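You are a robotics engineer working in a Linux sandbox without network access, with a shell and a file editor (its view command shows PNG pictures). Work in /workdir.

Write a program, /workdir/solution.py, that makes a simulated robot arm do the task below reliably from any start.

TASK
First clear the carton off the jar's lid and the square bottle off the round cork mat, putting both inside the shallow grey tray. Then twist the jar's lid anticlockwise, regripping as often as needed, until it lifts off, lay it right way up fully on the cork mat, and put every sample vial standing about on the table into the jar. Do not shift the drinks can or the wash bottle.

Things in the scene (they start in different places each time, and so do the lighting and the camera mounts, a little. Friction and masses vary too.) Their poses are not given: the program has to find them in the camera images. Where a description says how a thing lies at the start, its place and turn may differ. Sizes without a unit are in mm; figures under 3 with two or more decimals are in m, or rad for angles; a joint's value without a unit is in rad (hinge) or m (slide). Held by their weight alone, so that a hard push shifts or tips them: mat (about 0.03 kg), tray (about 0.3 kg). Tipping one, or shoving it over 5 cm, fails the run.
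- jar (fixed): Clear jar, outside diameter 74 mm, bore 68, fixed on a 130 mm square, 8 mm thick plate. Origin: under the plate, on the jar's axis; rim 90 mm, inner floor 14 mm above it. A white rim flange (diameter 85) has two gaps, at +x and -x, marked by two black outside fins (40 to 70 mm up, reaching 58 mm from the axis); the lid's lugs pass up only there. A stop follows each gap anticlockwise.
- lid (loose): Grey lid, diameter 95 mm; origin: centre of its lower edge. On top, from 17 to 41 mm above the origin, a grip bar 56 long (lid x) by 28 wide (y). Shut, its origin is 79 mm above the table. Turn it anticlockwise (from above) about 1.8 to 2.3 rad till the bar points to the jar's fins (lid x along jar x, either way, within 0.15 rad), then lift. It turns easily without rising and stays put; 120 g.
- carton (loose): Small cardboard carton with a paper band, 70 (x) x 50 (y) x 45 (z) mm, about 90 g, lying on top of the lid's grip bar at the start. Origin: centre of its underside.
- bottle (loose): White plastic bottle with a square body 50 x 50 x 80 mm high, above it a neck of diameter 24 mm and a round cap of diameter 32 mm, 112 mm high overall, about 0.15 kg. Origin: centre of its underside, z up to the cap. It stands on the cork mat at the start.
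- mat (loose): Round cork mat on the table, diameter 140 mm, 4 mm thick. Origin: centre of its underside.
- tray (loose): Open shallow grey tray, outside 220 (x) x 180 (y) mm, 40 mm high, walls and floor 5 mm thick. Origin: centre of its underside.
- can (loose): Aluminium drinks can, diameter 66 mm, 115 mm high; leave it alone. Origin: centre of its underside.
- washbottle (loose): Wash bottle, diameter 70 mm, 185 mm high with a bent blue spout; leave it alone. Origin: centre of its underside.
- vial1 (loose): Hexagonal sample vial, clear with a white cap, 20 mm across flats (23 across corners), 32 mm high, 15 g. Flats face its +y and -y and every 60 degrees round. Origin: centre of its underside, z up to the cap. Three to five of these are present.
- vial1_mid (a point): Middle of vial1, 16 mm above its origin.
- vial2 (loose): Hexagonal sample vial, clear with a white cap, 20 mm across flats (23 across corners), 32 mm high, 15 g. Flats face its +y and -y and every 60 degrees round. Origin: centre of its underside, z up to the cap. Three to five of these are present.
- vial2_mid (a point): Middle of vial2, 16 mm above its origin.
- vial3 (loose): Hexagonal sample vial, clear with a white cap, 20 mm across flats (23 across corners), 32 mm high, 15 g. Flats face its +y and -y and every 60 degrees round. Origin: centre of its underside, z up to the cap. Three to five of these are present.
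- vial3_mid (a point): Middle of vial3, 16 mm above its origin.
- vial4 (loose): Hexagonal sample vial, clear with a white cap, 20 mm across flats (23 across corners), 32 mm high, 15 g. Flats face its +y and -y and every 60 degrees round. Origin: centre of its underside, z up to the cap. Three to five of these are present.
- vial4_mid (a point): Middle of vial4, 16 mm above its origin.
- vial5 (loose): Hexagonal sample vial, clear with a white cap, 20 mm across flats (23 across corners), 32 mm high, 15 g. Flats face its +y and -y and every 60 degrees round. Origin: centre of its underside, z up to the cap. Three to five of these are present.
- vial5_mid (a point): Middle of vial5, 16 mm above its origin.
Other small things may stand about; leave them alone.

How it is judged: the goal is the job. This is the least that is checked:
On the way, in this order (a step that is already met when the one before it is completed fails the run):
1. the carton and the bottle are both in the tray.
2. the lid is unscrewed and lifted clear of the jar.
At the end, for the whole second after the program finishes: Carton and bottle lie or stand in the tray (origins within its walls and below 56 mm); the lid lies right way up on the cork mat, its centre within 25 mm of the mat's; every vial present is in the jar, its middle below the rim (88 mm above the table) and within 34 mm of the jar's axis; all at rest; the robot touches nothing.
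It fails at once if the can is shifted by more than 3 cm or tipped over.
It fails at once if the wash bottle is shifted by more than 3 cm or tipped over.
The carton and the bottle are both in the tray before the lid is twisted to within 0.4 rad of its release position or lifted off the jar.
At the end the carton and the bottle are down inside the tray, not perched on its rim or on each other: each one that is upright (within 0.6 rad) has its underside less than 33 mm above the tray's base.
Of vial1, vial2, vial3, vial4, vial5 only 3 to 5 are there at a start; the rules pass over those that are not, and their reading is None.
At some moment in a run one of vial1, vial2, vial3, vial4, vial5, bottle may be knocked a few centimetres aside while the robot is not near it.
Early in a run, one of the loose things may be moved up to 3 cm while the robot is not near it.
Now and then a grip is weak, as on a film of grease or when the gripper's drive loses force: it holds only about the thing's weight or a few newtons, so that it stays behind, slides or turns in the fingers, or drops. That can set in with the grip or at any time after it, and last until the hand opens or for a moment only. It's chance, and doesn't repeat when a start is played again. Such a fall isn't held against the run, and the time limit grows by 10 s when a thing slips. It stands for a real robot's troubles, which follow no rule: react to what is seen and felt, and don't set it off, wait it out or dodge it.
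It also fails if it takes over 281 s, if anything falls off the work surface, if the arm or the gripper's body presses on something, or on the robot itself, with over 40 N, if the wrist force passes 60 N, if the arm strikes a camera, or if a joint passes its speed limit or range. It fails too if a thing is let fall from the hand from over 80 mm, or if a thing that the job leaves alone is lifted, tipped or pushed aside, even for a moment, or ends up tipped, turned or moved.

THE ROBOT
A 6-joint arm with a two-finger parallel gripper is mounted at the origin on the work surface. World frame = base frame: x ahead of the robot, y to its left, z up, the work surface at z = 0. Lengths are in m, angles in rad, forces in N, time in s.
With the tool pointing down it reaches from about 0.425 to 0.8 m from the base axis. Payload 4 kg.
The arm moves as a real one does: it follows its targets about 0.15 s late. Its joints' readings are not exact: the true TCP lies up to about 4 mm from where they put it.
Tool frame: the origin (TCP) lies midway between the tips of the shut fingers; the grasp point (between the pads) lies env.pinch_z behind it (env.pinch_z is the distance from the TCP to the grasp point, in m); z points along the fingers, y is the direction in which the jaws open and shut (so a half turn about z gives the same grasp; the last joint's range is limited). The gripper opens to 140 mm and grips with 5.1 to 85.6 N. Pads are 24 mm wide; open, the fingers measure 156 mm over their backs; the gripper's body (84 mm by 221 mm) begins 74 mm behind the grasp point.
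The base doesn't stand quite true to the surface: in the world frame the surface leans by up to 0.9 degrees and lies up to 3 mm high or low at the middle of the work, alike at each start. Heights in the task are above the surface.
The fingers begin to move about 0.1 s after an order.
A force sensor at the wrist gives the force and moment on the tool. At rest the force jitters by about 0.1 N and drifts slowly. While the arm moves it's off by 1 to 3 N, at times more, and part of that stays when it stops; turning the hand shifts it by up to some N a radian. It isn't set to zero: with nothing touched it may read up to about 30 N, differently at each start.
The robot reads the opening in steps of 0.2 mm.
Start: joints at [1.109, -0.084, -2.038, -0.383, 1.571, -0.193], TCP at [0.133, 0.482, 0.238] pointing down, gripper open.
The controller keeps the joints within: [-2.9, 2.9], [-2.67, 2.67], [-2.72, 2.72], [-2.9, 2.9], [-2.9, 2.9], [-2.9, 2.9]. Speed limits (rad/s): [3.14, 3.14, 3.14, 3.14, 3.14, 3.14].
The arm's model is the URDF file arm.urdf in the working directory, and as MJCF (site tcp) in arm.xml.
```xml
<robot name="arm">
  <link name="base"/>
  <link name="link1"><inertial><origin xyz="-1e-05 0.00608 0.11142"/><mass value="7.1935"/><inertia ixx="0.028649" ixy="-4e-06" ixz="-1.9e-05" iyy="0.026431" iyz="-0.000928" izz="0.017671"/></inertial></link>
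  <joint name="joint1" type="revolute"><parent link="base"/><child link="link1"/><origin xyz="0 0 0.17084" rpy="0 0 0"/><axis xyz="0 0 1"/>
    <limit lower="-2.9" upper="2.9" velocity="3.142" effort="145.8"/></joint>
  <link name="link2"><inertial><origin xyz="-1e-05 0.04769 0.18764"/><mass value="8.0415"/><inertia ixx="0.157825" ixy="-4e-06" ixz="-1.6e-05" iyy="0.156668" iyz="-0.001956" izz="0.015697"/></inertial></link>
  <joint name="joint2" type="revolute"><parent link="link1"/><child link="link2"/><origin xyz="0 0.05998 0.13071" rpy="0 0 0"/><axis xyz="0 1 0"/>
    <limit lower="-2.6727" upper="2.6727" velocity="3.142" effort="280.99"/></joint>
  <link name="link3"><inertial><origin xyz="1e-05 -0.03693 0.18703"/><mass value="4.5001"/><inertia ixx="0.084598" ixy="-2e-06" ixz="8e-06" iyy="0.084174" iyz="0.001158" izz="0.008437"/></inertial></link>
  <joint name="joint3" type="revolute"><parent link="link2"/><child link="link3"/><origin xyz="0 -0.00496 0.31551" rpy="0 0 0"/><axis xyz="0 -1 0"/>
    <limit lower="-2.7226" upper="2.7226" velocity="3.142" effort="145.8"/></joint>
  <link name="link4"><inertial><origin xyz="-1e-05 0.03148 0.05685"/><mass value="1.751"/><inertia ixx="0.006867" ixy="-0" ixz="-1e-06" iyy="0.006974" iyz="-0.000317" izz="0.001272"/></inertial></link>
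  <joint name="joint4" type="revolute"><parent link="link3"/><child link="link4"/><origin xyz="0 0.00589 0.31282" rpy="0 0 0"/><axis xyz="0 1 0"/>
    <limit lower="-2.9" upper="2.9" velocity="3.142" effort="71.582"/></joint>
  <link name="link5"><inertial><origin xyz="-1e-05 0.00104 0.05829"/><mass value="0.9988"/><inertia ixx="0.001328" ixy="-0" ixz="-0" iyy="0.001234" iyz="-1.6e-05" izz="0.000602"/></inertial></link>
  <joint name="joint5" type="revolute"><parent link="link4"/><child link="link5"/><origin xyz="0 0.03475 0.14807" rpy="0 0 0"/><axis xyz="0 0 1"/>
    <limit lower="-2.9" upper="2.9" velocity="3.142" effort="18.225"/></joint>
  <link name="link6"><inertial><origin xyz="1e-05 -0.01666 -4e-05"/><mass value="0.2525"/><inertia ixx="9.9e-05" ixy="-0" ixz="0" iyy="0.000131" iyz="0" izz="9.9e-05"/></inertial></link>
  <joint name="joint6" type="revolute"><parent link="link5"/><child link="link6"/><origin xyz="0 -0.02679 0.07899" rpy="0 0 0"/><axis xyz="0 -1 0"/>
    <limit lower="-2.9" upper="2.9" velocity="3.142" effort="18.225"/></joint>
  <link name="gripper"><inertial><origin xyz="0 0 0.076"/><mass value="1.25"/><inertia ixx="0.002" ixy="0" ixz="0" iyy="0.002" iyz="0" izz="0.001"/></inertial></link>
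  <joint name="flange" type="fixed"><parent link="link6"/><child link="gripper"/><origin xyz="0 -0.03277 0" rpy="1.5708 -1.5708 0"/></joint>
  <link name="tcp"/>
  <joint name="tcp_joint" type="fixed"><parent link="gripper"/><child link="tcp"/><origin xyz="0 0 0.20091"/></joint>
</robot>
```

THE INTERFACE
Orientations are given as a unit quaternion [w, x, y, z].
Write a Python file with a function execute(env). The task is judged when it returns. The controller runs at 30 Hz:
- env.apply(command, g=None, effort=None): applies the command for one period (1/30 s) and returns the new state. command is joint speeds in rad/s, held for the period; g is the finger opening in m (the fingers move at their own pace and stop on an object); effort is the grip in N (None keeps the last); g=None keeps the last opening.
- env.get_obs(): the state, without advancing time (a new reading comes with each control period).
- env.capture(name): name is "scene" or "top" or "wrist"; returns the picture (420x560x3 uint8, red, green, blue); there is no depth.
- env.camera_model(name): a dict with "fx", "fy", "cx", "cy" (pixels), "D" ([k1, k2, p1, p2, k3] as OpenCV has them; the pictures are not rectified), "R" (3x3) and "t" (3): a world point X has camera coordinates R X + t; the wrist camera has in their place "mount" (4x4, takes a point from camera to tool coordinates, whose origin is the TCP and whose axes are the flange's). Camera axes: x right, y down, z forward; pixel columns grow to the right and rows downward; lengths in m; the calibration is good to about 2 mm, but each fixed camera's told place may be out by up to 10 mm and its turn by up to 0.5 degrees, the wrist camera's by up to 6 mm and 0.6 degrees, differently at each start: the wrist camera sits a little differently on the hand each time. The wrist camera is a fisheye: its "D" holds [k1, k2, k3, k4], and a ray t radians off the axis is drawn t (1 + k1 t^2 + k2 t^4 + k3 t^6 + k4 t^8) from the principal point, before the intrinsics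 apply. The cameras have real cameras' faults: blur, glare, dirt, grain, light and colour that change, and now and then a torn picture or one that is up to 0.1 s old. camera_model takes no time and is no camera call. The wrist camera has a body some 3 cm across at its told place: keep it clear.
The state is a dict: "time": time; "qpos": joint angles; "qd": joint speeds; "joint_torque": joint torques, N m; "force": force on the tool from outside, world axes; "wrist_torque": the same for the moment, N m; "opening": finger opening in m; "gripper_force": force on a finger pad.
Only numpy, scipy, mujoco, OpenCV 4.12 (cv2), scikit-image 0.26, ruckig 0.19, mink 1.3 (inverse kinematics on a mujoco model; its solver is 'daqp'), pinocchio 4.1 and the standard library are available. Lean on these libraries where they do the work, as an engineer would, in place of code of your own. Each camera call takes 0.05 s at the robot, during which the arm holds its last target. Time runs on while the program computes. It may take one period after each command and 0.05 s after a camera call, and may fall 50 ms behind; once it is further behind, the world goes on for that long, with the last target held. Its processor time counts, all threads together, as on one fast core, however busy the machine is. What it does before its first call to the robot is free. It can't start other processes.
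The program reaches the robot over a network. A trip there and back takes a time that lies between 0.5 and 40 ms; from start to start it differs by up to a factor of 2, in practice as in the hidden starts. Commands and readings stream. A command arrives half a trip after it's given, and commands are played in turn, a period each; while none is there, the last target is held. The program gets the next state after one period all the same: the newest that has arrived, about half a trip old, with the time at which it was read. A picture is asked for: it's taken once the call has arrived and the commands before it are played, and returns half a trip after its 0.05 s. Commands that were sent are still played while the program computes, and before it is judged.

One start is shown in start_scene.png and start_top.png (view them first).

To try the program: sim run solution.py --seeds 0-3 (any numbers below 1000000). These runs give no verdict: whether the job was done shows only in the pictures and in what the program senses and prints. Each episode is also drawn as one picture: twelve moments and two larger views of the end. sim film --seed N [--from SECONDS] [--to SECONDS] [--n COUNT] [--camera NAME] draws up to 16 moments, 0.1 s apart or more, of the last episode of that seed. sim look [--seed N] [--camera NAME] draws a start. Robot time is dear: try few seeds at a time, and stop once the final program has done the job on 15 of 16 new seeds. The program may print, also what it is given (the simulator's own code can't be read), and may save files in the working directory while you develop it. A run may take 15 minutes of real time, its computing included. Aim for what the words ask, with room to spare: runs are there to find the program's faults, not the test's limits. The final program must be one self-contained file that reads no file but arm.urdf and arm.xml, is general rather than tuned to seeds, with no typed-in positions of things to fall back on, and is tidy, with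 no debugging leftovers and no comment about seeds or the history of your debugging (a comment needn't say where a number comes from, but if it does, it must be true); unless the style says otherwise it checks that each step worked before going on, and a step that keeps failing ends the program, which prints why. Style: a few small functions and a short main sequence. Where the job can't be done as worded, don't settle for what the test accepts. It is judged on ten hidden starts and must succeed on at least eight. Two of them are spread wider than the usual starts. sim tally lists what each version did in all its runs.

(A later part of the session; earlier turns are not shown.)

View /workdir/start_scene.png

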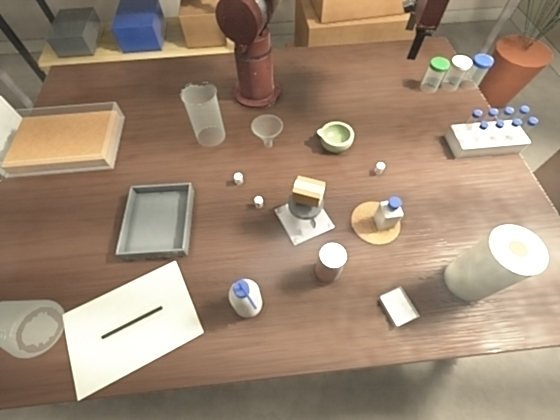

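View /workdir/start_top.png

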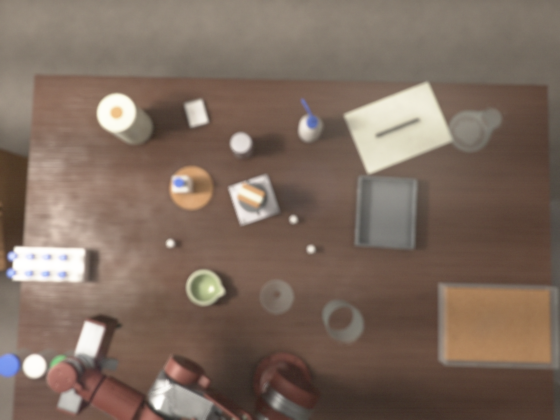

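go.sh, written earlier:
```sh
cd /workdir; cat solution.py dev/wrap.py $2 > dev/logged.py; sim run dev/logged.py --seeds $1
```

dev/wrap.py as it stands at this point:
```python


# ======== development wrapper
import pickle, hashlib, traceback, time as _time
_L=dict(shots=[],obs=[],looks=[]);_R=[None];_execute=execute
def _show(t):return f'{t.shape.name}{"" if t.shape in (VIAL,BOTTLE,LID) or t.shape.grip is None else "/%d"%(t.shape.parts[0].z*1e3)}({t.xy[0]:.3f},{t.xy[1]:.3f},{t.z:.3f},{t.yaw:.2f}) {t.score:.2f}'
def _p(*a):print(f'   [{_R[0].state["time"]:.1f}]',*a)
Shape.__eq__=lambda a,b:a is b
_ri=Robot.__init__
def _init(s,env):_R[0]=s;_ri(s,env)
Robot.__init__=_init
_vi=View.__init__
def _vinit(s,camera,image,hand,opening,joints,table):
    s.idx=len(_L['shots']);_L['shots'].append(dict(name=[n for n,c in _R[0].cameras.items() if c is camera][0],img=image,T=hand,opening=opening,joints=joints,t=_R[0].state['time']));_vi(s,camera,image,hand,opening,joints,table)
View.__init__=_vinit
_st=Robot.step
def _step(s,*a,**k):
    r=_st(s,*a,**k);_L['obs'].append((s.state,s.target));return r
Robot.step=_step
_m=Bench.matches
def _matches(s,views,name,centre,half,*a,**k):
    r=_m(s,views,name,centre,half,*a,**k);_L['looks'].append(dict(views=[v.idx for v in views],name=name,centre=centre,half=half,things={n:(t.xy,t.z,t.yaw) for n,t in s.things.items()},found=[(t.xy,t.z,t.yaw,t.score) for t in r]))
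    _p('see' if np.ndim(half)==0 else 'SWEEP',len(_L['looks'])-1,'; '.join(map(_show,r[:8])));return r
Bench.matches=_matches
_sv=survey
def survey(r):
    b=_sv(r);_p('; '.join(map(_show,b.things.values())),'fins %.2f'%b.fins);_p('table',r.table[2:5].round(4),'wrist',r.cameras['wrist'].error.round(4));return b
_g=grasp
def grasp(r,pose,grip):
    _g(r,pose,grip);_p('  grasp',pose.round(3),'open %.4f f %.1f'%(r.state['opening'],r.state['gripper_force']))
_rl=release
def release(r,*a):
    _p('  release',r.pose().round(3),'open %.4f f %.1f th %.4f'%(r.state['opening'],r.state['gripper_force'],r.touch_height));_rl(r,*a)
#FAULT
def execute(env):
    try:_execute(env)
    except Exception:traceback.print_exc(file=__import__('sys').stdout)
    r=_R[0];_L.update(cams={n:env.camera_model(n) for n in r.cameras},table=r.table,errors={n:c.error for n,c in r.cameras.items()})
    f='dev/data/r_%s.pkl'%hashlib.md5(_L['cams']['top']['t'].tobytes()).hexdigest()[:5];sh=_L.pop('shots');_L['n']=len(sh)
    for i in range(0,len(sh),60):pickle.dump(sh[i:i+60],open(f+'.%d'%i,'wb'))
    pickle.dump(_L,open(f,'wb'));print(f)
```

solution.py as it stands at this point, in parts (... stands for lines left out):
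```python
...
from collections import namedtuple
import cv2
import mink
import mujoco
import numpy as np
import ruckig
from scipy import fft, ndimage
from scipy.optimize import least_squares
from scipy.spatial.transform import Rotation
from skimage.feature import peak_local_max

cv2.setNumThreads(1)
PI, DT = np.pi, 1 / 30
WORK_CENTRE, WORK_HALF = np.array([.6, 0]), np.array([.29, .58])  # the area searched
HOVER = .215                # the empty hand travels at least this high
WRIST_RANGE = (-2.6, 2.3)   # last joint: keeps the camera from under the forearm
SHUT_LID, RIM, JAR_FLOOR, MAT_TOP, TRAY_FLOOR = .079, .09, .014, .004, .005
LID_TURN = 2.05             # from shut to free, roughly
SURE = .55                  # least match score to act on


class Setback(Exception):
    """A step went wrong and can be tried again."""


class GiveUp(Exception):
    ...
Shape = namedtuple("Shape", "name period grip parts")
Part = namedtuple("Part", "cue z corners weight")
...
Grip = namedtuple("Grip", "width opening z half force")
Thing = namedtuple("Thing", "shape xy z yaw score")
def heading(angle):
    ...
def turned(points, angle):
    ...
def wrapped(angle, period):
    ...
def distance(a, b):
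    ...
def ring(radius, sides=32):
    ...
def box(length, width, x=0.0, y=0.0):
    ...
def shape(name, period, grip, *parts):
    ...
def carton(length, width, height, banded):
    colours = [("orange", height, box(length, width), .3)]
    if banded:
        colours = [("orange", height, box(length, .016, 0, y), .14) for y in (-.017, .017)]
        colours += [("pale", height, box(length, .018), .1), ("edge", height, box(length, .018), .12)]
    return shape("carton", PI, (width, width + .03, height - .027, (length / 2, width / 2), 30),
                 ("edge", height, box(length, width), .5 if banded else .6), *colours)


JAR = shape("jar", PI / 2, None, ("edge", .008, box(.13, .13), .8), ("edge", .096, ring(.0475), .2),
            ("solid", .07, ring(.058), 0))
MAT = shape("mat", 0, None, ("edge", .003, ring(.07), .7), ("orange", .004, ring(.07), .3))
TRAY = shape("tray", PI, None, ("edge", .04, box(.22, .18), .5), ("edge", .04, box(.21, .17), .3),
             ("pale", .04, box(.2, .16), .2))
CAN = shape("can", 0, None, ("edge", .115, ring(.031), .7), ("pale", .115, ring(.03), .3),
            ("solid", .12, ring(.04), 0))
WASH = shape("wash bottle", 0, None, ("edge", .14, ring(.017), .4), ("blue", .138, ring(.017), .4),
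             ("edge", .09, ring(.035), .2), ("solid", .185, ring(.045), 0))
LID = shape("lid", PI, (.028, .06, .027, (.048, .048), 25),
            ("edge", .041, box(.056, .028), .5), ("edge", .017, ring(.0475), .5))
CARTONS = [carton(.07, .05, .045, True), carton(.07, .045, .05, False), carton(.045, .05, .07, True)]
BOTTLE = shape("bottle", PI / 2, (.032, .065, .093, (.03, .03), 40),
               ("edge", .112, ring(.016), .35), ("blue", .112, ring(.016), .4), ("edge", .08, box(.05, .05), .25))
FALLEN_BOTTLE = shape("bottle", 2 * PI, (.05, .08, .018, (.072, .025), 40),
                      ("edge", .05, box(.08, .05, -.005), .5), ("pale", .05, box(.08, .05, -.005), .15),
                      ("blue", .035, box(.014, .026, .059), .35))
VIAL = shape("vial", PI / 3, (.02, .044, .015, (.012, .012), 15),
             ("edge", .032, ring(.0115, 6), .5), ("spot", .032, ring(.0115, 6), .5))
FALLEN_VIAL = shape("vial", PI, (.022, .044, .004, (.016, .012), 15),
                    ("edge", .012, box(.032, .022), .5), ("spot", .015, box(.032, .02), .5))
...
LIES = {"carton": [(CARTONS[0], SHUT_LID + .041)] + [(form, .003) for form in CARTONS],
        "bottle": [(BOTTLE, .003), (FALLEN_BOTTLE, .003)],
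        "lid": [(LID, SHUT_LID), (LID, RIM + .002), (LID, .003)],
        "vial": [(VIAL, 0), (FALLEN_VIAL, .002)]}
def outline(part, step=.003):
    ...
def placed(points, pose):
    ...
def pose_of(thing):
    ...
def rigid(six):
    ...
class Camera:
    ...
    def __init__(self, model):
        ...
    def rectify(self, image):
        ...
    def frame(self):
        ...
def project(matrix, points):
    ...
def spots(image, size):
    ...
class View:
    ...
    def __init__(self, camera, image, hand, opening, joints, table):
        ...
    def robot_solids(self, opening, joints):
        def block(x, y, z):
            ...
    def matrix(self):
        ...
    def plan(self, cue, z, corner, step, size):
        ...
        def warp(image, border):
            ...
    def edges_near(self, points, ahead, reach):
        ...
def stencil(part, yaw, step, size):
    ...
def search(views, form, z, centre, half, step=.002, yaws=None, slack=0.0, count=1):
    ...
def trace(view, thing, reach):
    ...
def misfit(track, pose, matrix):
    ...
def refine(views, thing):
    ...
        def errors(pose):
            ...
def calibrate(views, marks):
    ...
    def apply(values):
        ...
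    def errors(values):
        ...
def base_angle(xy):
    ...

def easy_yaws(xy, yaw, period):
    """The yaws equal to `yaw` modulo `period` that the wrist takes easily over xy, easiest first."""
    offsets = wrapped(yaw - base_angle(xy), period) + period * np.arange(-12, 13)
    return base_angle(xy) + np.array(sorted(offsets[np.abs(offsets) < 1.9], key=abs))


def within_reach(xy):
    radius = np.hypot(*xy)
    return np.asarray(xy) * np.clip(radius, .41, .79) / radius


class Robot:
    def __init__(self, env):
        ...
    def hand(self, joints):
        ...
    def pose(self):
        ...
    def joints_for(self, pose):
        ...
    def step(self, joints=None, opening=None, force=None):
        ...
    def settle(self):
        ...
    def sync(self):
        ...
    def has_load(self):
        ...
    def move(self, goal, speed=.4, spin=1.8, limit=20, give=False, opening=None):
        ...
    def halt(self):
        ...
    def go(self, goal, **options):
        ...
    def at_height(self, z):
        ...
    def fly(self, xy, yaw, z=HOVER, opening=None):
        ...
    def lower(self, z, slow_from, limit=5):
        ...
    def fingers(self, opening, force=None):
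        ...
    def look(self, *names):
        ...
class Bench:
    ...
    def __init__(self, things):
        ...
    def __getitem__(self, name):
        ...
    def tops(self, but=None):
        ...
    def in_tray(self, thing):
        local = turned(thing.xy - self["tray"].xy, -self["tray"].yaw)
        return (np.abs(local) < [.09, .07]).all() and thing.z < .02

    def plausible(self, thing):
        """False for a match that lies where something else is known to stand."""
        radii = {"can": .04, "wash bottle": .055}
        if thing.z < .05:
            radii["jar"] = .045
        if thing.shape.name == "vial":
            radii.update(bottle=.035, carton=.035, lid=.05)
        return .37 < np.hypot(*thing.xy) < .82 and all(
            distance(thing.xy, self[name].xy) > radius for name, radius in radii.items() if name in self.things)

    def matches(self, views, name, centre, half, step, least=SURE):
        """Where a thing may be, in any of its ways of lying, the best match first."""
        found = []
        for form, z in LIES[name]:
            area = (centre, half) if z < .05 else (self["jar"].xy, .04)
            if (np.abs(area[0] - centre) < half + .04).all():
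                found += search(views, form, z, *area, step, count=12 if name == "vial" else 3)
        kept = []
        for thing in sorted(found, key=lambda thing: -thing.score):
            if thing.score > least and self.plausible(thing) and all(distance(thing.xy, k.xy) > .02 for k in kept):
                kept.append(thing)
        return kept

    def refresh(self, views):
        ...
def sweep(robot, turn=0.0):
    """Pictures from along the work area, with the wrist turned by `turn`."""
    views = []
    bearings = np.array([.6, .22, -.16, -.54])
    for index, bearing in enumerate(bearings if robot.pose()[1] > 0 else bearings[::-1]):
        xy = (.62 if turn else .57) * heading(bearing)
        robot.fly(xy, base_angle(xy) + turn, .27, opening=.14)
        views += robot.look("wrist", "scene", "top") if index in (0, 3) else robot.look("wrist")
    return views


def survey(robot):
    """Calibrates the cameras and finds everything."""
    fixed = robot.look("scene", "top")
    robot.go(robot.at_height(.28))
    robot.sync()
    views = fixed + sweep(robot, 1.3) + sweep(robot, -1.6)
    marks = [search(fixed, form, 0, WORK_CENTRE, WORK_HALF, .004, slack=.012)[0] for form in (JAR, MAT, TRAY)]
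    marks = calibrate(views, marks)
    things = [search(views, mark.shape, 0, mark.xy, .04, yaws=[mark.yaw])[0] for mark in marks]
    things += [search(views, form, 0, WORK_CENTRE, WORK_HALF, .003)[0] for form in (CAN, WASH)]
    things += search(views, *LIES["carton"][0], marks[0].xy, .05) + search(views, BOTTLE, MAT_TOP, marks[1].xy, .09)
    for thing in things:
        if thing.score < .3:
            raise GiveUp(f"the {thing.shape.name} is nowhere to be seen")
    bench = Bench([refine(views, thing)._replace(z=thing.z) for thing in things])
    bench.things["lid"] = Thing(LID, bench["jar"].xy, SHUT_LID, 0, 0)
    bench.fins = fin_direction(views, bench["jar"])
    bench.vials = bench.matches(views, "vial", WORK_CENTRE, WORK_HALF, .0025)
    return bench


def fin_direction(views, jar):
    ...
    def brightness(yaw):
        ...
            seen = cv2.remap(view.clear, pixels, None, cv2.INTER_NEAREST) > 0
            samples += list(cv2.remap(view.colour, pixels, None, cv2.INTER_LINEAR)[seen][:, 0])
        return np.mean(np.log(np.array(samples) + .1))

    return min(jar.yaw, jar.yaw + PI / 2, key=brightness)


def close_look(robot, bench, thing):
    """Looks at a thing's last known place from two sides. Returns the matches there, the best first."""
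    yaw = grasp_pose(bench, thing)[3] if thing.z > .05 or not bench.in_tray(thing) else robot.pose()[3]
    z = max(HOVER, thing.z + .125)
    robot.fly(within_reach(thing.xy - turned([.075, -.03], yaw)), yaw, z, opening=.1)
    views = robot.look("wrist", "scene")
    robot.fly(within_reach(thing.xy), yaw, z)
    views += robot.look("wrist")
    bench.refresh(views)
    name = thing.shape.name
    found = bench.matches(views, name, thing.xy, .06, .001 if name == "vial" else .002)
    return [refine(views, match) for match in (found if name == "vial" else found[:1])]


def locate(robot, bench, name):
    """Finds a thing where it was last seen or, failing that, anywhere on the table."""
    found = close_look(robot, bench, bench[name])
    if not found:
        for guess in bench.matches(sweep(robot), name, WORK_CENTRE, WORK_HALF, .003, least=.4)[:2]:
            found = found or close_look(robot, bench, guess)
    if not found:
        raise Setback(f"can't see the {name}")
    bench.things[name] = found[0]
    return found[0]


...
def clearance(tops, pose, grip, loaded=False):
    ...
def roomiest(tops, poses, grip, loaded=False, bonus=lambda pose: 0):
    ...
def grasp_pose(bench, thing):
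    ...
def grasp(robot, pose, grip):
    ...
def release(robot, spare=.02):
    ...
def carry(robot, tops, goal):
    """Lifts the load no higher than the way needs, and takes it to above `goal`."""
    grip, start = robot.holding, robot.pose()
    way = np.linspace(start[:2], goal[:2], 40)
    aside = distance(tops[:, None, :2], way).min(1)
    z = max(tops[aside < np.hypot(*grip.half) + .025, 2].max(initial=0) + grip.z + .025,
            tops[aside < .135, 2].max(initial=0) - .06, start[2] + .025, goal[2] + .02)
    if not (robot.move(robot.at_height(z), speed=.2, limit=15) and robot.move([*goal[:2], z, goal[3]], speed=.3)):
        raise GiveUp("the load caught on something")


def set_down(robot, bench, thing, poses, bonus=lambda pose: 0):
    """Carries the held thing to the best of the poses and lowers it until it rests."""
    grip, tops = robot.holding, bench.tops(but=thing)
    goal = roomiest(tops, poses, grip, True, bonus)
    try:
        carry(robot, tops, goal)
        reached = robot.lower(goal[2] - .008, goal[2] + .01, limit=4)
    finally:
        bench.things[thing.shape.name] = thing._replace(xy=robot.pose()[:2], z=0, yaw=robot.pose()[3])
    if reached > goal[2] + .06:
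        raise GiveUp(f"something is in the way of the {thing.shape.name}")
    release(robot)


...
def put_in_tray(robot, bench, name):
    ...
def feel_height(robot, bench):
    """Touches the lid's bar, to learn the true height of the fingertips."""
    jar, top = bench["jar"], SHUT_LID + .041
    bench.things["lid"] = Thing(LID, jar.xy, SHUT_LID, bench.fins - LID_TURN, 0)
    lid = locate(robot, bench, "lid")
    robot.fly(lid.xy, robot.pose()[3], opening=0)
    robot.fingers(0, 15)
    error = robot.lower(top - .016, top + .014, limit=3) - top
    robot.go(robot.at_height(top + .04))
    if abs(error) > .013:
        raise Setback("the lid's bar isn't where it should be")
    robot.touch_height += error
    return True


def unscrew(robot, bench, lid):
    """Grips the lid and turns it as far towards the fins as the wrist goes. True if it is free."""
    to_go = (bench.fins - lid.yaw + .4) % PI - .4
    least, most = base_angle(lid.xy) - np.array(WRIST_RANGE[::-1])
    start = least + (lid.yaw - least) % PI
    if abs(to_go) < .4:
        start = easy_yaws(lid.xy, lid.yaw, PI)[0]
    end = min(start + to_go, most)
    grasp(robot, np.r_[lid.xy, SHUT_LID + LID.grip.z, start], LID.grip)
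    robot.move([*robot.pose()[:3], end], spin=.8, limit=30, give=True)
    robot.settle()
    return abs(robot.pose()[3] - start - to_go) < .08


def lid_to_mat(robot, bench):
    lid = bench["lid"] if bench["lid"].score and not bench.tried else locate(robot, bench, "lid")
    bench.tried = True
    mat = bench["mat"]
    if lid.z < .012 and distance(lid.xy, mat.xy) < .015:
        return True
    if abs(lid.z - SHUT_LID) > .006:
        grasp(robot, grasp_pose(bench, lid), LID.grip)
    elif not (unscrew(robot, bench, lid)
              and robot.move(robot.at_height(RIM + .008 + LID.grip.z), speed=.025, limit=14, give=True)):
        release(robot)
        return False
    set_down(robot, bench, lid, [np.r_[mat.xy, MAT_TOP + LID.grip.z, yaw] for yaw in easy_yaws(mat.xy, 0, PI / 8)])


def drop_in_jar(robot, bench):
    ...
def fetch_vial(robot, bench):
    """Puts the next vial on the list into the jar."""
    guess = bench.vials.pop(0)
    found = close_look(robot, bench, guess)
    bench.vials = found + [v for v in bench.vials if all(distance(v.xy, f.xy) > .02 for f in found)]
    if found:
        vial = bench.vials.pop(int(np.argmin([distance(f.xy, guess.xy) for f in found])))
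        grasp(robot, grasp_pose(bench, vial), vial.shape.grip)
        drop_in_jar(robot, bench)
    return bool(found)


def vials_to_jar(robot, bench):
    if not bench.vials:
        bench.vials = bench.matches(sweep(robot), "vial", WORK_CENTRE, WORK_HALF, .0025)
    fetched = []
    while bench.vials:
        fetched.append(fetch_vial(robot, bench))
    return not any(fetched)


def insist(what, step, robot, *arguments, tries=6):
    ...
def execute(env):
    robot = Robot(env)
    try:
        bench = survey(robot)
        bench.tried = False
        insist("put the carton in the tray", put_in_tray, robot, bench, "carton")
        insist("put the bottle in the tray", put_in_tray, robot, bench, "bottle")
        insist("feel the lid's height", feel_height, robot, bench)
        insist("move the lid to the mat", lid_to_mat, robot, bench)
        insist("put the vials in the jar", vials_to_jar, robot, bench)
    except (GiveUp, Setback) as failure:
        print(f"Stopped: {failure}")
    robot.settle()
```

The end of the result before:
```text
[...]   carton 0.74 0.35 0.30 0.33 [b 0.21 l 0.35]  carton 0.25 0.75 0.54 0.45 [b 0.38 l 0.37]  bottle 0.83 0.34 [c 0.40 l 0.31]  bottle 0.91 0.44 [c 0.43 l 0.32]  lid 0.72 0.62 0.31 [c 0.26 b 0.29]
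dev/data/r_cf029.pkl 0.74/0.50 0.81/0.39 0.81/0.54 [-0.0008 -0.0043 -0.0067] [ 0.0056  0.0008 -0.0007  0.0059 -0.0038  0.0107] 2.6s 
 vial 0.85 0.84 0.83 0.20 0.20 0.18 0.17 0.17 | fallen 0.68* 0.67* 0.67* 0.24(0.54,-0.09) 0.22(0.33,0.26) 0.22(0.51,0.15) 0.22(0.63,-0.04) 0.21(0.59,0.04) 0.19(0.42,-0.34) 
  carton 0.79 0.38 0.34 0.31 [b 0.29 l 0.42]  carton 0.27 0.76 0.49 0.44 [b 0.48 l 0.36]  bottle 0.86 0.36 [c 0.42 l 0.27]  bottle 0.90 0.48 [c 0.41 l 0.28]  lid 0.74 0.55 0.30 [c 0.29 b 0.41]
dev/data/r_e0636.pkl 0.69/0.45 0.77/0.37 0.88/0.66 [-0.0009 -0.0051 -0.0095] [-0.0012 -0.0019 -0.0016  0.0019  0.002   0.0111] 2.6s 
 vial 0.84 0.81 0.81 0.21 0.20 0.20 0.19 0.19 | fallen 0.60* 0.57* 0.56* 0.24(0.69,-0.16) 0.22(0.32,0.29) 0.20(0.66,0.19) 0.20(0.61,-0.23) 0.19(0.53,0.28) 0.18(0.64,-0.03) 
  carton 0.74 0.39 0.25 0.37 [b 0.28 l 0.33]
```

```bash
cd /workdir; python - <<'E'
s=open('solution.py').read()
def R(a,b):
    global s
    assert s.count(a)==1,(s.count(a),a);s=s.replace(a,b)
R("np.array([.6, 0]), np.array([.29, .58])","np.array([.6, 0]), np.array([.32, .6])")
R("LID_TURN = 2.05             # from shut to free, roughly\n","")
R("SURE = .55                  # least match score to act on","SURE, LIKELY = .55, .4      # match scores: enough to act on, worth a closer look")
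R('''        local = turned(thing.xy - self["tray"].xy, -self["tray"].yaw)
        return (np.abs(local) < [.09, .07]).all() and thing.z < .02
''','''        corners = np.vstack([turned(part.corners, thing.yaw) for part in thing.shape.parts]) + thing.xy
        local = turned(corners - self["tray"].xy, -self["tray"].yaw)
        return (np.abs(local) < [.109, .089]).all() and thing.z < .02
''')
R("return .37 < np.hypot(*thing.xy) < .82 and all(","return reachable(thing) and all(")
R('''def within_reach(xy):''','''def reachable(thing):
    return .385 < np.hypot(*thing.xy) < .82


def within_reach(xy):''')
R("def matches(self, views, name, centre, half, step, least=SURE):","def matches(self, views, name, least, centre=WORK_CENTRE, half=WORK_HALF, step=.0025):")
R("np.array([.6, .22, -.16, -.54])","np.array([.66, .26, -.14, -.54])")
R('''    marks = [search(fixed, form, 0, WORK_CENTRE, WORK_HALF, .004, slack=.012)[0] for form in (JAR, MAT, TRAY)]
    marks = calibrate(views, marks)
''','''    marks = [search(fixed, form, 0, WORK_CENTRE, WORK_HALF, .004, slack=.012, count=5) for form in (JAR, MAT, TRAY)]
    marks = calibrate(views, [max(found, key=lambda mark: mark.score * reachable(mark)) for found in marks])
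''')
R('''    bench.things["lid"] = Thing(LID, bench["jar"].xy, SHUT_LID, 0, 0)
    bench.fins = fin_direction(views, bench["jar"])
    bench.vials = bench.matches(views, "vial", WORK_CENTRE, WORK_HALF, .0025)
''','''    bench.fins = fin_direction(views, bench["jar"])
    bench.things["lid"] = Thing(LID, bench["jar"].xy, SHUT_LID, bench.fins - 2.05, 0)
    bench.vials = bench.matches(views, "vial", LIKELY)
''')
R("def close_look(robot, bench, thing):","def close_look(robot, bench, thing, least=SURE):")
R("bench.matches(views, name, thing.xy, .06, .001 if","bench.matches(views, name, least, thing.xy, .08, .001 if")
R('''        for guess in bench.matches(sweep(robot), name, WORK_CENTRE, WORK_HALF, .003, least=.4)[:2]:
            found = found or close_look(robot, bench, guess)
''','''        for guess in bench.matches(sweep(robot), name, .3, step=.003)[:1]:
            found = close_look(robot, bench, guess, LIKELY)
''')
R("start[2] + .025, goal[2] + .02)","start[2] + .04, goal[2] + .02)")
R('''        bench.things[thing.shape.name] = thing._replace(xy=robot.pose()[:2], z=0, yaw=robot.pose()[3])
''','''        x, y, z, yaw = robot.pose()
        bench.things[thing.shape.name] = thing._replace(xy=np.array([x, y]), z=min(thing.z, z - grip.z), yaw=yaw)
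''')
R('''    jar, top = bench["jar"], SHUT_LID + .041
    bench.things["lid"] = Thing(LID, jar.xy, SHUT_LID, bench.fins - LID_TURN, 0)
    lid = locate(robot, bench, "lid")
    robot.fly(lid.xy, robot.pose()[3], opening=0)
''','''    lid, top = bench["lid"], SHUT_LID + .041
    robot.fly(lid.xy, easy_yaws(lid.xy, lid.yaw, PI)[0], opening=0)
''')
R('''    lid = bench["lid"] if bench["lid"].score and not bench.tried else locate(robot, bench, "lid")
    bench.tried = True
''','''    lid = locate(robot, bench, "lid")
''')
R("        bench.tried = False\n","")
R('''        grasp(robot, grasp_pose(bench, vial), vial.shape.grip)
        drop_in_jar(robot, bench)
''','''        try:
            grasp(robot, grasp_pose(bench, vial), vial.shape.grip)
            drop_in_jar(robot, bench)
        except Setback:
            bench.vials.append(vial._replace(xy=robot.pose()[:2]))
            raise
''')
R('''bench.matches(sweep(robot), "vial", WORK_CENTRE, WORK_HALF, .0025)''','''bench.matches(sweep(robot), "vial", LIKELY)''')
R("vials_to_jar, robot, bench)","vials_to_jar, robot, bench, tries=10)")
R("(.028, .06, .027, (.048, .048), 25)","(.028, .06, .027, (.048, .048), 22)")
R("spin=.8, limit=30","spin=.65, limit=30")
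open('solution.py','w').write(s)
s=open('dev/wrap.py').read()
R("def _matches(s,views,name,centre,half,*a,**k):","def _matches(s,views,name,least,centre=WORK_CENTRE,half=WORK_HALF,*a,**k):")
R("r=_m(s,views,name,centre,half,*a,**k)","r=_m(s,views,name,least,centre,half,*a,**k)")
open('dev/wrap.py','w').write(s)
E
cat > dev/fault.py <<'E'
_F=dict(n={},at=None,left=0,rng=None);_step1=Robot.step;_carry=carry
def carry(r,tops,goal):
    if _F['rng'] is None:_F['rng']=np.random.default_rng(int(abs(r.cameras['top'].told[0,3])*1e7)+SALT)
    key={30:'c',40:'b',22:'l',15:'v'}[r.holding.force];_F['n'][key]=_F['n'].get(key,0)+1
    if _F['n'][key] in DROPS.get(key,()):
        _F['at']=(r.pose()[:2],goal[:2],_F['rng'].uniform(.05,.9))
    _carry(r,tops,goal)
def _step2(s,joints=None,opening=None,force=None):
    if _F['at'] and s.holding:
        a,b,f=_F['at']
        if distance(s.pose()[:2],a)>f*distance(a,b):_F['at']=None;_F['left']=9;_F['w']=s.state['opening']+.006;_p('  INJECT drop at',s.pose().round(3))
    if _F['left']:
        _F['left']-=1;opening=_F['w'] if _F['left']>3 else 0
    return _step1(s,joints,opening,force)
Robot.step=_step2
E
echo "SALT=0;DROPS=dict(c=[1],b=[1],l=[1],v=[1])" > dev/f1.py
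time sh dev/go.sh 0,22,3,4 "dev/f1.py dev/fault.py" | cut -c1-330
```

```text
seed 0: ran (186.64 s, 11.22 s of it while the program computed)
  peaks (forces smoothed over 0.04 s; joint_speed as a share of its limit): {'wrist_N': 9.95, 'joint_speed': 0.63}
  printed:
       [14.8] SWEEP 0 vial(0.580,0.115,0.000,0.26) 0.84; vial(0.477,0.258,0.000,0.26) 0.80; vial(0.522,0.302,0.000,0.26) 0.77
       [14.8] jar(0.661,-0.098,0.000,1.23) 0.72; mat(0.657,0.198,0.000,-0.03) 0.76; tray(0.526,-0.330,0.000,0.11) 0.81; can(0.805,0.133,0.000,-0.01) 0.94; wash bottle(0.802,-0.141,0.000,0.00) 0.76; carton/45(0.661,-0.100,0.120,0.39) 0.70; bottle(0.666,0.176,0.004,0.33) 0.69; lid(0.661,-0.098,0.079,0.75) 0.00 fins 2.80
       [14.8] table [-0.0008 -0.004  -0.0102] wrist [-0.0003 -0.0009 -0.0011  0.0042 -0.0001  0.0107]
       [22.2] see 1 carton/45(0.661,-0.100,0.120,0.41) 0.76
       [25.5]   grasp [ 0.662 -0.1    0.141  0.386] open 0.0497 f 30.0
       [27.0]   INJECT drop at [ 0.519 -0.281  0.181  0.175]
     27.8 s  put the carton in the tray: it slipped from the fingers
       [30.6] see 2 
       [36.9] SWEEP 3 carton/50(0.487,-0.270,0.003,0.10) 0.54; carton/50(0.280,-0.537,0.003,1.57) 0.38; carton/70(0.286,-0.516,0.003,1.57) 0.35; carton/45(0.298,0.270,0.003,0.00) 0.34; carton/70(0.664,0.177,0.003,1.96) 0.34
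       [41.4] see 4 carton/50(0.487,-0.272,0.003,0.07) 0.64
     41.4 s  done: put the carton in the tray
       [44.9] see 5 bottle(0.666,0.176,0.003,0.33) 0.71
       [48.3]   grasp [0.666 0.176 0.095 0.327] open 0.0312 f 40.0
       [49.9]   INJECT drop at [0.648 0.126 0.238 0.158]
     50.9 s  put the bottle in the tray: it slipped from the fingers
       [53.2] see 6 
       [59.8] SWEEP 7 bottle/50(0.619,0.201,0.003,1.60) 0.76
       [63.8] see 8 bottle/50(0.621,0.201,0.003,1.65) 0.80
       [67.6]   grasp [0.621 0.201 0.02  1.647] open 0.0499 f 40.0
       [73.5]   release [ 0.577 -0.325  0.025 -1.459] open 0.0499 f 40.0 th 0.0000
       [77.1] see 9 bottle/50(0.577,-0.325,0.003,4.81) 0.91; bottle/50(0.525,-0.393,0.003,0.13) 0.61
     77.1 s  done: put the bottle in the tray
     83.3 s  done: feel the lid's height
       [86.3] see 10 lid(0.661,-0.098,0.079,0.88) 0.70
       [91.6]   grasp [ 0.66  -0.099  0.106 -2.266] open 0.0278 f 22.0
       [97.3]   INJECT drop at [ 0.659 -0.028  0.165 -0.258]
     98.2 s  move the lid to the mat: it slipped from the fingers
       [101.1] see 11 
       [107.4] SWEEP 12 lid(0.784,-0.021,0.003,1.66) 0.47; lid(0.301,0.258,0.003,0.09) 0.42
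       [111.2] see 13 lid(0.782,-0.025,0.003,2.01) 0.41
    117.2 s  move the lid to the mat: the fingers didn't close on it
       [120.6] see 14 
       [126.9] SWEEP 15 lid(0.784,-0.021,0.003,1.48) 0.48; lid(0.301,0.258,0.003,0.09) 0.42
       [130.6] see 16 lid(0.780,-0.013,0.003,0.00) 0.41
    136.1 s  move the lid to the mat: the fingers didn't close on it
       [139.5] see 17 
       [145.8] SWEEP 18 lid(0.799,-0.048,0.003,1.66) 0.47; lid(0.301,0.258,0.003,0.09) 0.43
       [149.4] see 19 
    149.4 s  move the lid to the mat: can't see the lid
       [152.6] see 20 
       [158.9] SWEEP 21 lid(0.799,-0.048,0.003,1.66) 0.47; lid(0.301,0.258,0.003,0.09) 0.43
       [162.4] see 22 lid(0.801,-0.046,0.003,2.20) 0.41
    167.2 s  move the lid to the mat: the fingers didn't close on it
       [170.5] see 23 
       [176.8] SWEEP 24 lid(0.799,-0.048,0.003,1.57) 0.47; lid(0.301,0.258,0.003,0.09) 0.43
       [180.4] see 25 lid(0.803,-0.046,0.003,1.82) 0.42
    185.0 s  move the lid to the mat: the fingers didn't close on it
    Stopped: could not move the lid to the mat: the fingers didn't close on it
    dev/data/r_e0636.pkl
seed 22: ran (201.33 s, 8.94 s of it while the program computed)
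  peaks (forces smoothed over 0.04 s; joint_speed as a share of its limit): {'wrist_N': 24.14, 'joint_speed': 0.83}
  printed:
       [14.7] SWEEP 0 vial(0.527,0.118,0.000,0.26) 0.89; vial(0.470,0.270,0.000,0.26) 0.86; vial(0.438,0.167,0.000,0.26) 0.86; vial(0.420,-0.095,0.000,0.79) 0.83; vial(0.440,0.470,0.000,0.26) 0.53; vial(0.307,0.233,0.000,0.79) 0.51
       [14.7] jar(0.552,-0.028,0.000,0.14) 0.71; mat(0.584,0.249,0.000,-0.01) 0.80; tray(0.616,-0.226,0.000,3.01) 0.69; can(0.729,0.151,0.000,0.03) 0.97; wash bottle(0.753,-0.081,0.000,-0.00) 0.79; carton/45(0.551,-0.022,0.120,0.94) 0.69; bottle(0.607,0.248,0.004,1.07) 0.74; lid(0.552,-0.028,0.079,-1.91) 0.00 fins 0.14
       [14.7] table [-0.0039 -0.0087 -0.0128] wrist [ 0.      0.0004 -0.0041 -0.0018 -0.0048  0.0115]
       [22.3] see 1 carton/45(0.552,-0.024,0.120,0.96) 0.71
       [25.7]   grasp [ 0.553 -0.024  0.141  0.958] open 0.0497 f 29.9
       [26.9]   INJECT drop at [ 0.559 -0.114  0.181  0.473]
     27.9 s  put the carton in the tray: it slipped from the fingers
       [30.7] see 2 carton/45(0.557,-0.251,0.003,3.01) 0.69
     30.7 s  done: put the carton in the tray
       [34.2] see 3 bottle(0.607,0.248,0.003,1.07) 0.79
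       [37.7]   grasp [ 0.607  0.249  0.095 -0.49 ] open 0.0312 f 40.0
       [40.0]   INJECT drop at [ 0.63  -0.022  0.238 -0.313]
     40.9 s  put the bottle in the tray: it slipped from the fingers
       [43.2] see 4 bottle/50(0.680,-0.109,0.003,5.93) 0.87
     46.2 s  put the bottle in the tray: the fingers met something on the way down
       [49.5] see 5 bottle/50(0.680,-0.110,0.003,5.93) 0.86
     52.0 s  put the bottle in the tray: the fingers met something on the way down
       [55.2] see 6 bottle/50(0.680,-0.110,0.003,5.93) 0.86
       [58.9]   grasp [ 0.679 -0.11   0.019 -0.357] open 0.0569 f 39.7
       [63.4]   release [ 0.665 -0.232  0.047 -1.707] open 0.0549 f 40.0 th 0.0000
       [66.9] see 7 bottle/50(0.673,-0.240,0.003,4.50) 0.86
     66.9 s  done: put the bottle in the tray
     73.5 s  done: feel the lid's height
       [76.3] see 8 lid(0.554,-0.026,0.079,1.38) 0.61
       [81.5]   grasp [ 0.554 -0.028  0.106 -1.758] open 0.0280 f 21.8
       [87.6]   INJECT drop at [0.574 0.163 0.165 0.313]
     88.4 s  move the lid to the mat: it slipped from the fingers
       [91.4] see 9 lid(0.576,0.159,0.003,0.44) 0.79
       [95.2]   grasp [0.575 0.159 0.028 0.45 ] open 0.0280 f 21.9
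       [98.7]   release [0.585 0.25  0.032 0.393] open 0.0280 f 21.9 th -0.0009
       [102.5] see 10 lid(0.585,0.250,0.003,0.38) 0.76
    102.5 s  done: move the lid to the mat
       [105.5] see 11 vial(0.527,0.118,0.000,0.23) 0.94
       [109.2]   grasp [ 0.528  0.117  0.016 -0.872] open 0.0197 f 15.0
       [110.7]   INJECT drop at [ 0.539  0.067  0.136 -0.709]
    111.6 s  put the vials in the jar: it slipped from the fingers
       [115.2] see 12 vial(0.469,0.272,0.000,0.23) 0.92
       [118.8]   grasp [0.469 0.271 0.015 0.222] open 0.0200 f 15.0
       [123.8]   release [ 0.562 -0.032  0.064 -0.393] open 0.0200 f 15.0 th -0.0009
       [127.6] see 13 vial(0.436,0.168,0.000,0.12) 0.93
       [131.5]   grasp [0.436 0.168 0.015 0.073] open 0.0200 f 15.0
       [136.1]   release [ 0.543 -0.025  0.064 -0.393] open 0.0200 f 15.0 th -0.0009
       [139.7] see 14 vial(0.421,-0.098,0.000,0.93) 0.89
       [143.6]   grasp [ 0.421 -0.098  0.015 -0.114] open 0.0200 f 15.0
       [148.5]   release [ 0.556 -0.019  0.064  1.178] open 0.0200 f 10.1 th -0.0009
       [153.1] see 15 vial(0.435,0.471,0.000,0.23) 0.66
       [156.7]   grasp [0.435 0.471 0.013 0.219] open 0.0200 f 15.0
       [170.6]   release [ 0.543 -0.032  0.064  0.393] open 0.0200 f 15.0 th -0.0009
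       [174.6] see 16 
       [177.6] see 17 vial/12(0.542,0.062,0.002,1.84) 0.88
       [182.7]   grasp [ 0.542  0.061  0.006 -1.286] open 0.0221 f 15.0
    Stopped: the vial doesn't go into the jar
    dev/data/r_64200.pkl
seed 3: ran (173.95 s, 7.62 s of it while the program computed)
  peaks (forces smoothed over 0.04 s; joint_speed as a share of its limit): {'wrist_N': 13.81, 'joint_speed': 0.72}
  printed:
       [14.7] SWEEP 0 vial(0.547,0.133,0.000,0.79) 0.87; vial(0.520,0.410,0.000,0.26) 0.86; vial(0.510,0.008,0.000,0.26) 0.86; vial(0.397,0.210,0.000,0.26) 0.83
       [14.7] jar(0.671,-0.109,0.000,0.35) 0.72; mat(0.599,0.247,0.000,-0.01) 0.79; tray(0.561,-0.345,0.000,3.11) 0.80; can(0.775,0.085,0.000,-0.21) 0.99; wash bottle(0.804,-0.102,0.000,0.00) 0.78; carton/45(0.667,-0.111,0.120,1.33) 0.70; bottle(0.606,0.233,0.004,0.56) 0.76; lid(0.671,-0.109,0.079,-1.70) 0.00 fins 0.35
       [14.7] table [-0.0005 -0.0066 -0.0095] wrist [ 0.0001  0.0013 -0.0003  0.0024  0.0012  0.0062]
       [21.8] see 1 carton/45(0.667,-0.111,0.120,1.37) 0.79
       [25.1]   grasp [ 0.667 -0.111  0.138 -1.807] open 0.0497 f 30.0
       [26.4]   INJECT drop at [ 0.608 -0.198  0.178 -1.143]
     27.5 s  put the carton in the tray: it slipped from the fingers
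       [30.2] see 2 carton/70(0.553,-0.205,0.003,2.71) 0.72
       [34.3]   grasp [ 0.554 -0.204  0.043 -0.478] open 0.0497 f 30.0
       [38.1]   release [ 0.512 -0.344  0.049 -0.036] open 0.0497 f 30.0 th 0.0000
       [41.8] see 3 carton/70(0.512,-0.344,0.003,3.05) 0.74
     41.8 s  done: put the carton in the tray
       [45.7] see 4 bottle(0.584,0.303,0.003,0.66) 0.80
       [49.6]   grasp [0.584 0.303 0.095 0.65 ] open 0.0312 f 40.0
       [51.4]   INJECT drop at [0.589 0.172 0.238 0.517]
     52.3 s  put the bottle in the tray: it slipped from the fingers
       [54.6] see 5 bottle(0.589,0.136,0.003,0.17) 0.82
       [58.6]   grasp [0.588 0.136 0.092 0.169] open 0.0312 f 40.0
       [64.3]   release [ 0.611 -0.372  0.1   -0.036] open 0.0312 f 40.0 th 0.0000
       [67.9] see 6 bottle(0.611,-0.372,0.003,1.49) 0.82
     67.9 s  done: put the bottle in the tray
     73.8 s  done: feel the lid's height
       [76.7] see 7 lid(0.669,-0.109,0.079,1.32) 0.74
       [80.1]   grasp [ 0.67  -0.109  0.106 -1.818] open 0.0278 f 22.0
       [86.9]   INJECT drop at [0.63  0.091 0.237 0.376]
     87.8 s  move the lid to the mat: it slipped from the fingers
       [90.2] see 8 lid(0.617,0.159,0.003,0.25) 0.87
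       [93.8]   grasp [0.616 0.159 0.028 0.281] open 0.0280 f 21.8
       [97.3]   release [0.6   0.247 0.032 0.393] open 0.0280 f 21.8 th -0.0017
       [101.1] see 9 lid(0.600,0.247,0.003,0.38) 0.86
    101.1 s  done: move the lid to the mat
       [103.7] see 10 vial(0.542,0.131,0.000,0.81) 0.92
       [107.3]   grasp [ 0.543  0.131  0.015 -0.225] open 0.0197 f 15.0
       [109.0]   INJECT drop at [ 0.611  0.01   0.136 -0.308]
    110.0 s  put the vials in the jar: it slipped from the fingers
       [114.0] see 11 vial(0.518,0.412,0.000,0.47) 0.90
       [117.8]   grasp [0.518 0.412 0.013 0.441] open 0.0200 f 15.0
       [123.5]   release [ 0.68  -0.113  0.064 -0.393] open 0.0200 f 15.0 th -0.0017
       [127.6] see 12 vial(0.511,0.007,0.000,0.35) 0.91
       [131.2]   grasp [0.511 0.006 0.015 0.331] open 0.0197 f 15.0
       [135.8]   release [ 0.662 -0.105  0.064 -0.393] open 0.0197 f 15.0 th -0.0017
       [140.0] see 13 vial(0.395,0.212,0.000,0.35) 0.89
       [143.7]   grasp [0.395 0.211 0.014 0.33 ] open 0.0200 f 15.0
       [148.8]   release [ 0.664 -0.116  0.064  0.785] open 0.0200 f 15.0 th -0.0017
       [152.9] see 14 vial/12(0.605,0.005,0.002,2.45) 0.81
       [156.9]   grasp [ 0.606  0.005  0.005 -0.682] open 0.0221 f 15.0
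    Stopped: the vial doesn't go into the jar
    dev/data/r_7e0e5.pkl
seed 4: ran (159.65 s, 8.1 s of it while the program computed)
  peaks (forces smoothed over 0.04 s; joint_speed as a share of its limit): {'wrist_N': 12.06, 'joint_speed': 0.81}
  printed:
       [14.7] SWEEP 0 vial(0.422,0.032,0.000,0.79) 0.85; vial(0.482,0.275,0.000,0.26) 0.84; vial(0.455,-0.167,0.000,0.79) 0.80
       [14.7] jar(0.544,-0.027,0.000,1.31) 0.70; mat(0.572,0.200,0.000,0.02) 0.77; tray(0.556,-0.374,0.000,0.11) 0.81; can(0.761,0.170,0.000,-0.01) 0.99; wash bottle(0.752,-0.105,0.000,0.00) 0.74; carton/45(0.539,-0.029,0.120,0.69) 0.62; bottle(0.551,0.205,0.004,1.05) 0.77; lid(0.544,-0.027,0.079,0.83) 0.00 fins 2.88
       [14.7] table [-0.0051 -0.0102 -0.0094] wrist [ 0.0013  0.0047 -0.0041  0.0056 -0.004   0.013 ]
       [22.3] see 1 carton/45(0.540,-0.031,0.120,0.68) 0.71
       [25.6]   grasp [ 0.54  -0.031  0.141  0.691] open 0.0497 f 30.0
       [27.4]   INJECT drop at [ 0.513 -0.312  0.181  0.222]
     28.2 s  put the carton in the tray: it slipped from the fingers
       [31.0] see 2 carton/45(0.506,-0.346,0.003,0.14) 0.77
     31.0 s  done: put the carton in the tray
       [34.9] see 3 bottle(0.551,0.205,0.003,1.07) 0.85
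       [38.4]   grasp [ 0.55   0.205  0.096 -0.528] open 0.0312 f 40.0
       [41.5]   INJECT drop at [ 0.602 -0.325  0.238 -1.356]
     42.4 s  put the bottle in the tray: it slipped from the fingers
       [44.5] see 4 bottle/50(0.614,-0.415,0.003,4.86) 0.75
       [48.5]   grasp [ 0.615 -0.415  0.025 -1.422] open 0.0499 f 40.0
       [51.8]   release [ 0.606 -0.369  0.026 -1.462] open 0.0499 f 40.0 th 0.0000
       [55.5] see 5 bottle/50(0.608,-0.385,0.003,4.81) 0.91
     55.5 s  done: put the bottle in the tray
     61.4 s  done: feel the lid's height
       [64.4] see 6 lid(0.544,-0.027,0.079,0.69) 0.71
       [69.8]   grasp [ 0.544 -0.028  0.106 -2.435] open 0.0278 f 21.9
       [76.1]   INJECT drop at [ 0.561  0.113  0.165 -0.099]
     76.9 s  move the lid to the mat: it slipped from the fingers
       [79.8] see 7 lid(0.564,0.104,0.003,0.00) 0.88
       [83.7]   grasp [ 0.564  0.103  0.029 -0.03 ] open 0.0280 f 21.8
       [87.7]   release [ 0.572  0.201  0.034 -0.   ] open 0.0280 f 21.8 th 0.0021
       [91.4] see 8 lid(0.572,0.203,0.003,0.00) 0.84
     91.4 s  done: move the lid to the mat
       [94.0] see 9 vial(0.421,0.031,0.000,0.70) 0.90
       [97.8]   grasp [ 0.421  0.032  0.016 -0.33 ] open 0.0197 f 15.0
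       [99.3]   INJECT drop at [ 0.482  0.003  0.136 -0.359]
    100.1 s  put the vials in the jar: it slipped from the fingers
       [103.9] see 10 vial(0.480,0.276,0.000,0.12) 0.91; vial(0.416,0.195,0.000,0.81) 0.62
       [108.2]   grasp [0.48  0.276 0.015 0.097] open 0.0200 f 15.0
       [113.2]   release [ 0.553 -0.031  0.064 -0.393] open 0.0200 f 15.0 th 0.0021
       [117.1] see 11 vial/12(0.413,0.188,0.002,2.45) 0.89
       [121.8]   grasp [ 0.413  0.188  0.006 -0.724] open 0.0221 f 14.9
    122.7 s  put the vials in the jar: it slipped from the fingers
       [126.5] see 12 vial(0.456,-0.171,0.000,0.81) 0.89
       [130.1]   grasp [ 0.456 -0.171  0.017 -1.257] open 0.0197 f 15.0
       [134.8]   release [ 0.535 -0.023  0.064 -0.393] open 0.0197 f 15.0 th 0.0021
       [138.2] see 13 
       [141.2] see 14 vial/12(0.413,0.188,0.002,2.45) 0.88
       [144.8]   grasp [ 0.413  0.189  0.005 -0.718] open 0.0221 f 15.0
       [150.0]   release [ 0.546 -0.021  0.053  1.178] open 0.0221 f 15.0 th 0.0021
       [157.8] SWEEP 15 
    157.8 s  done: put the vials in the jar
    dev/data/r_b6dc2.pkl
seed 0 drawn, picture: /workdir/pics/film_15_0.png
seed 3 drawn, picture: /workdir/pics/film_15_3.png
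seed 4 drawn, picture: /workdir/pics/film_15_4.png
seed 22 drawn, picture: /workdir/pics/film_15_22.png
4 run

real	4m31.592s
user	0m0.046s
sys	0m0.015s
```

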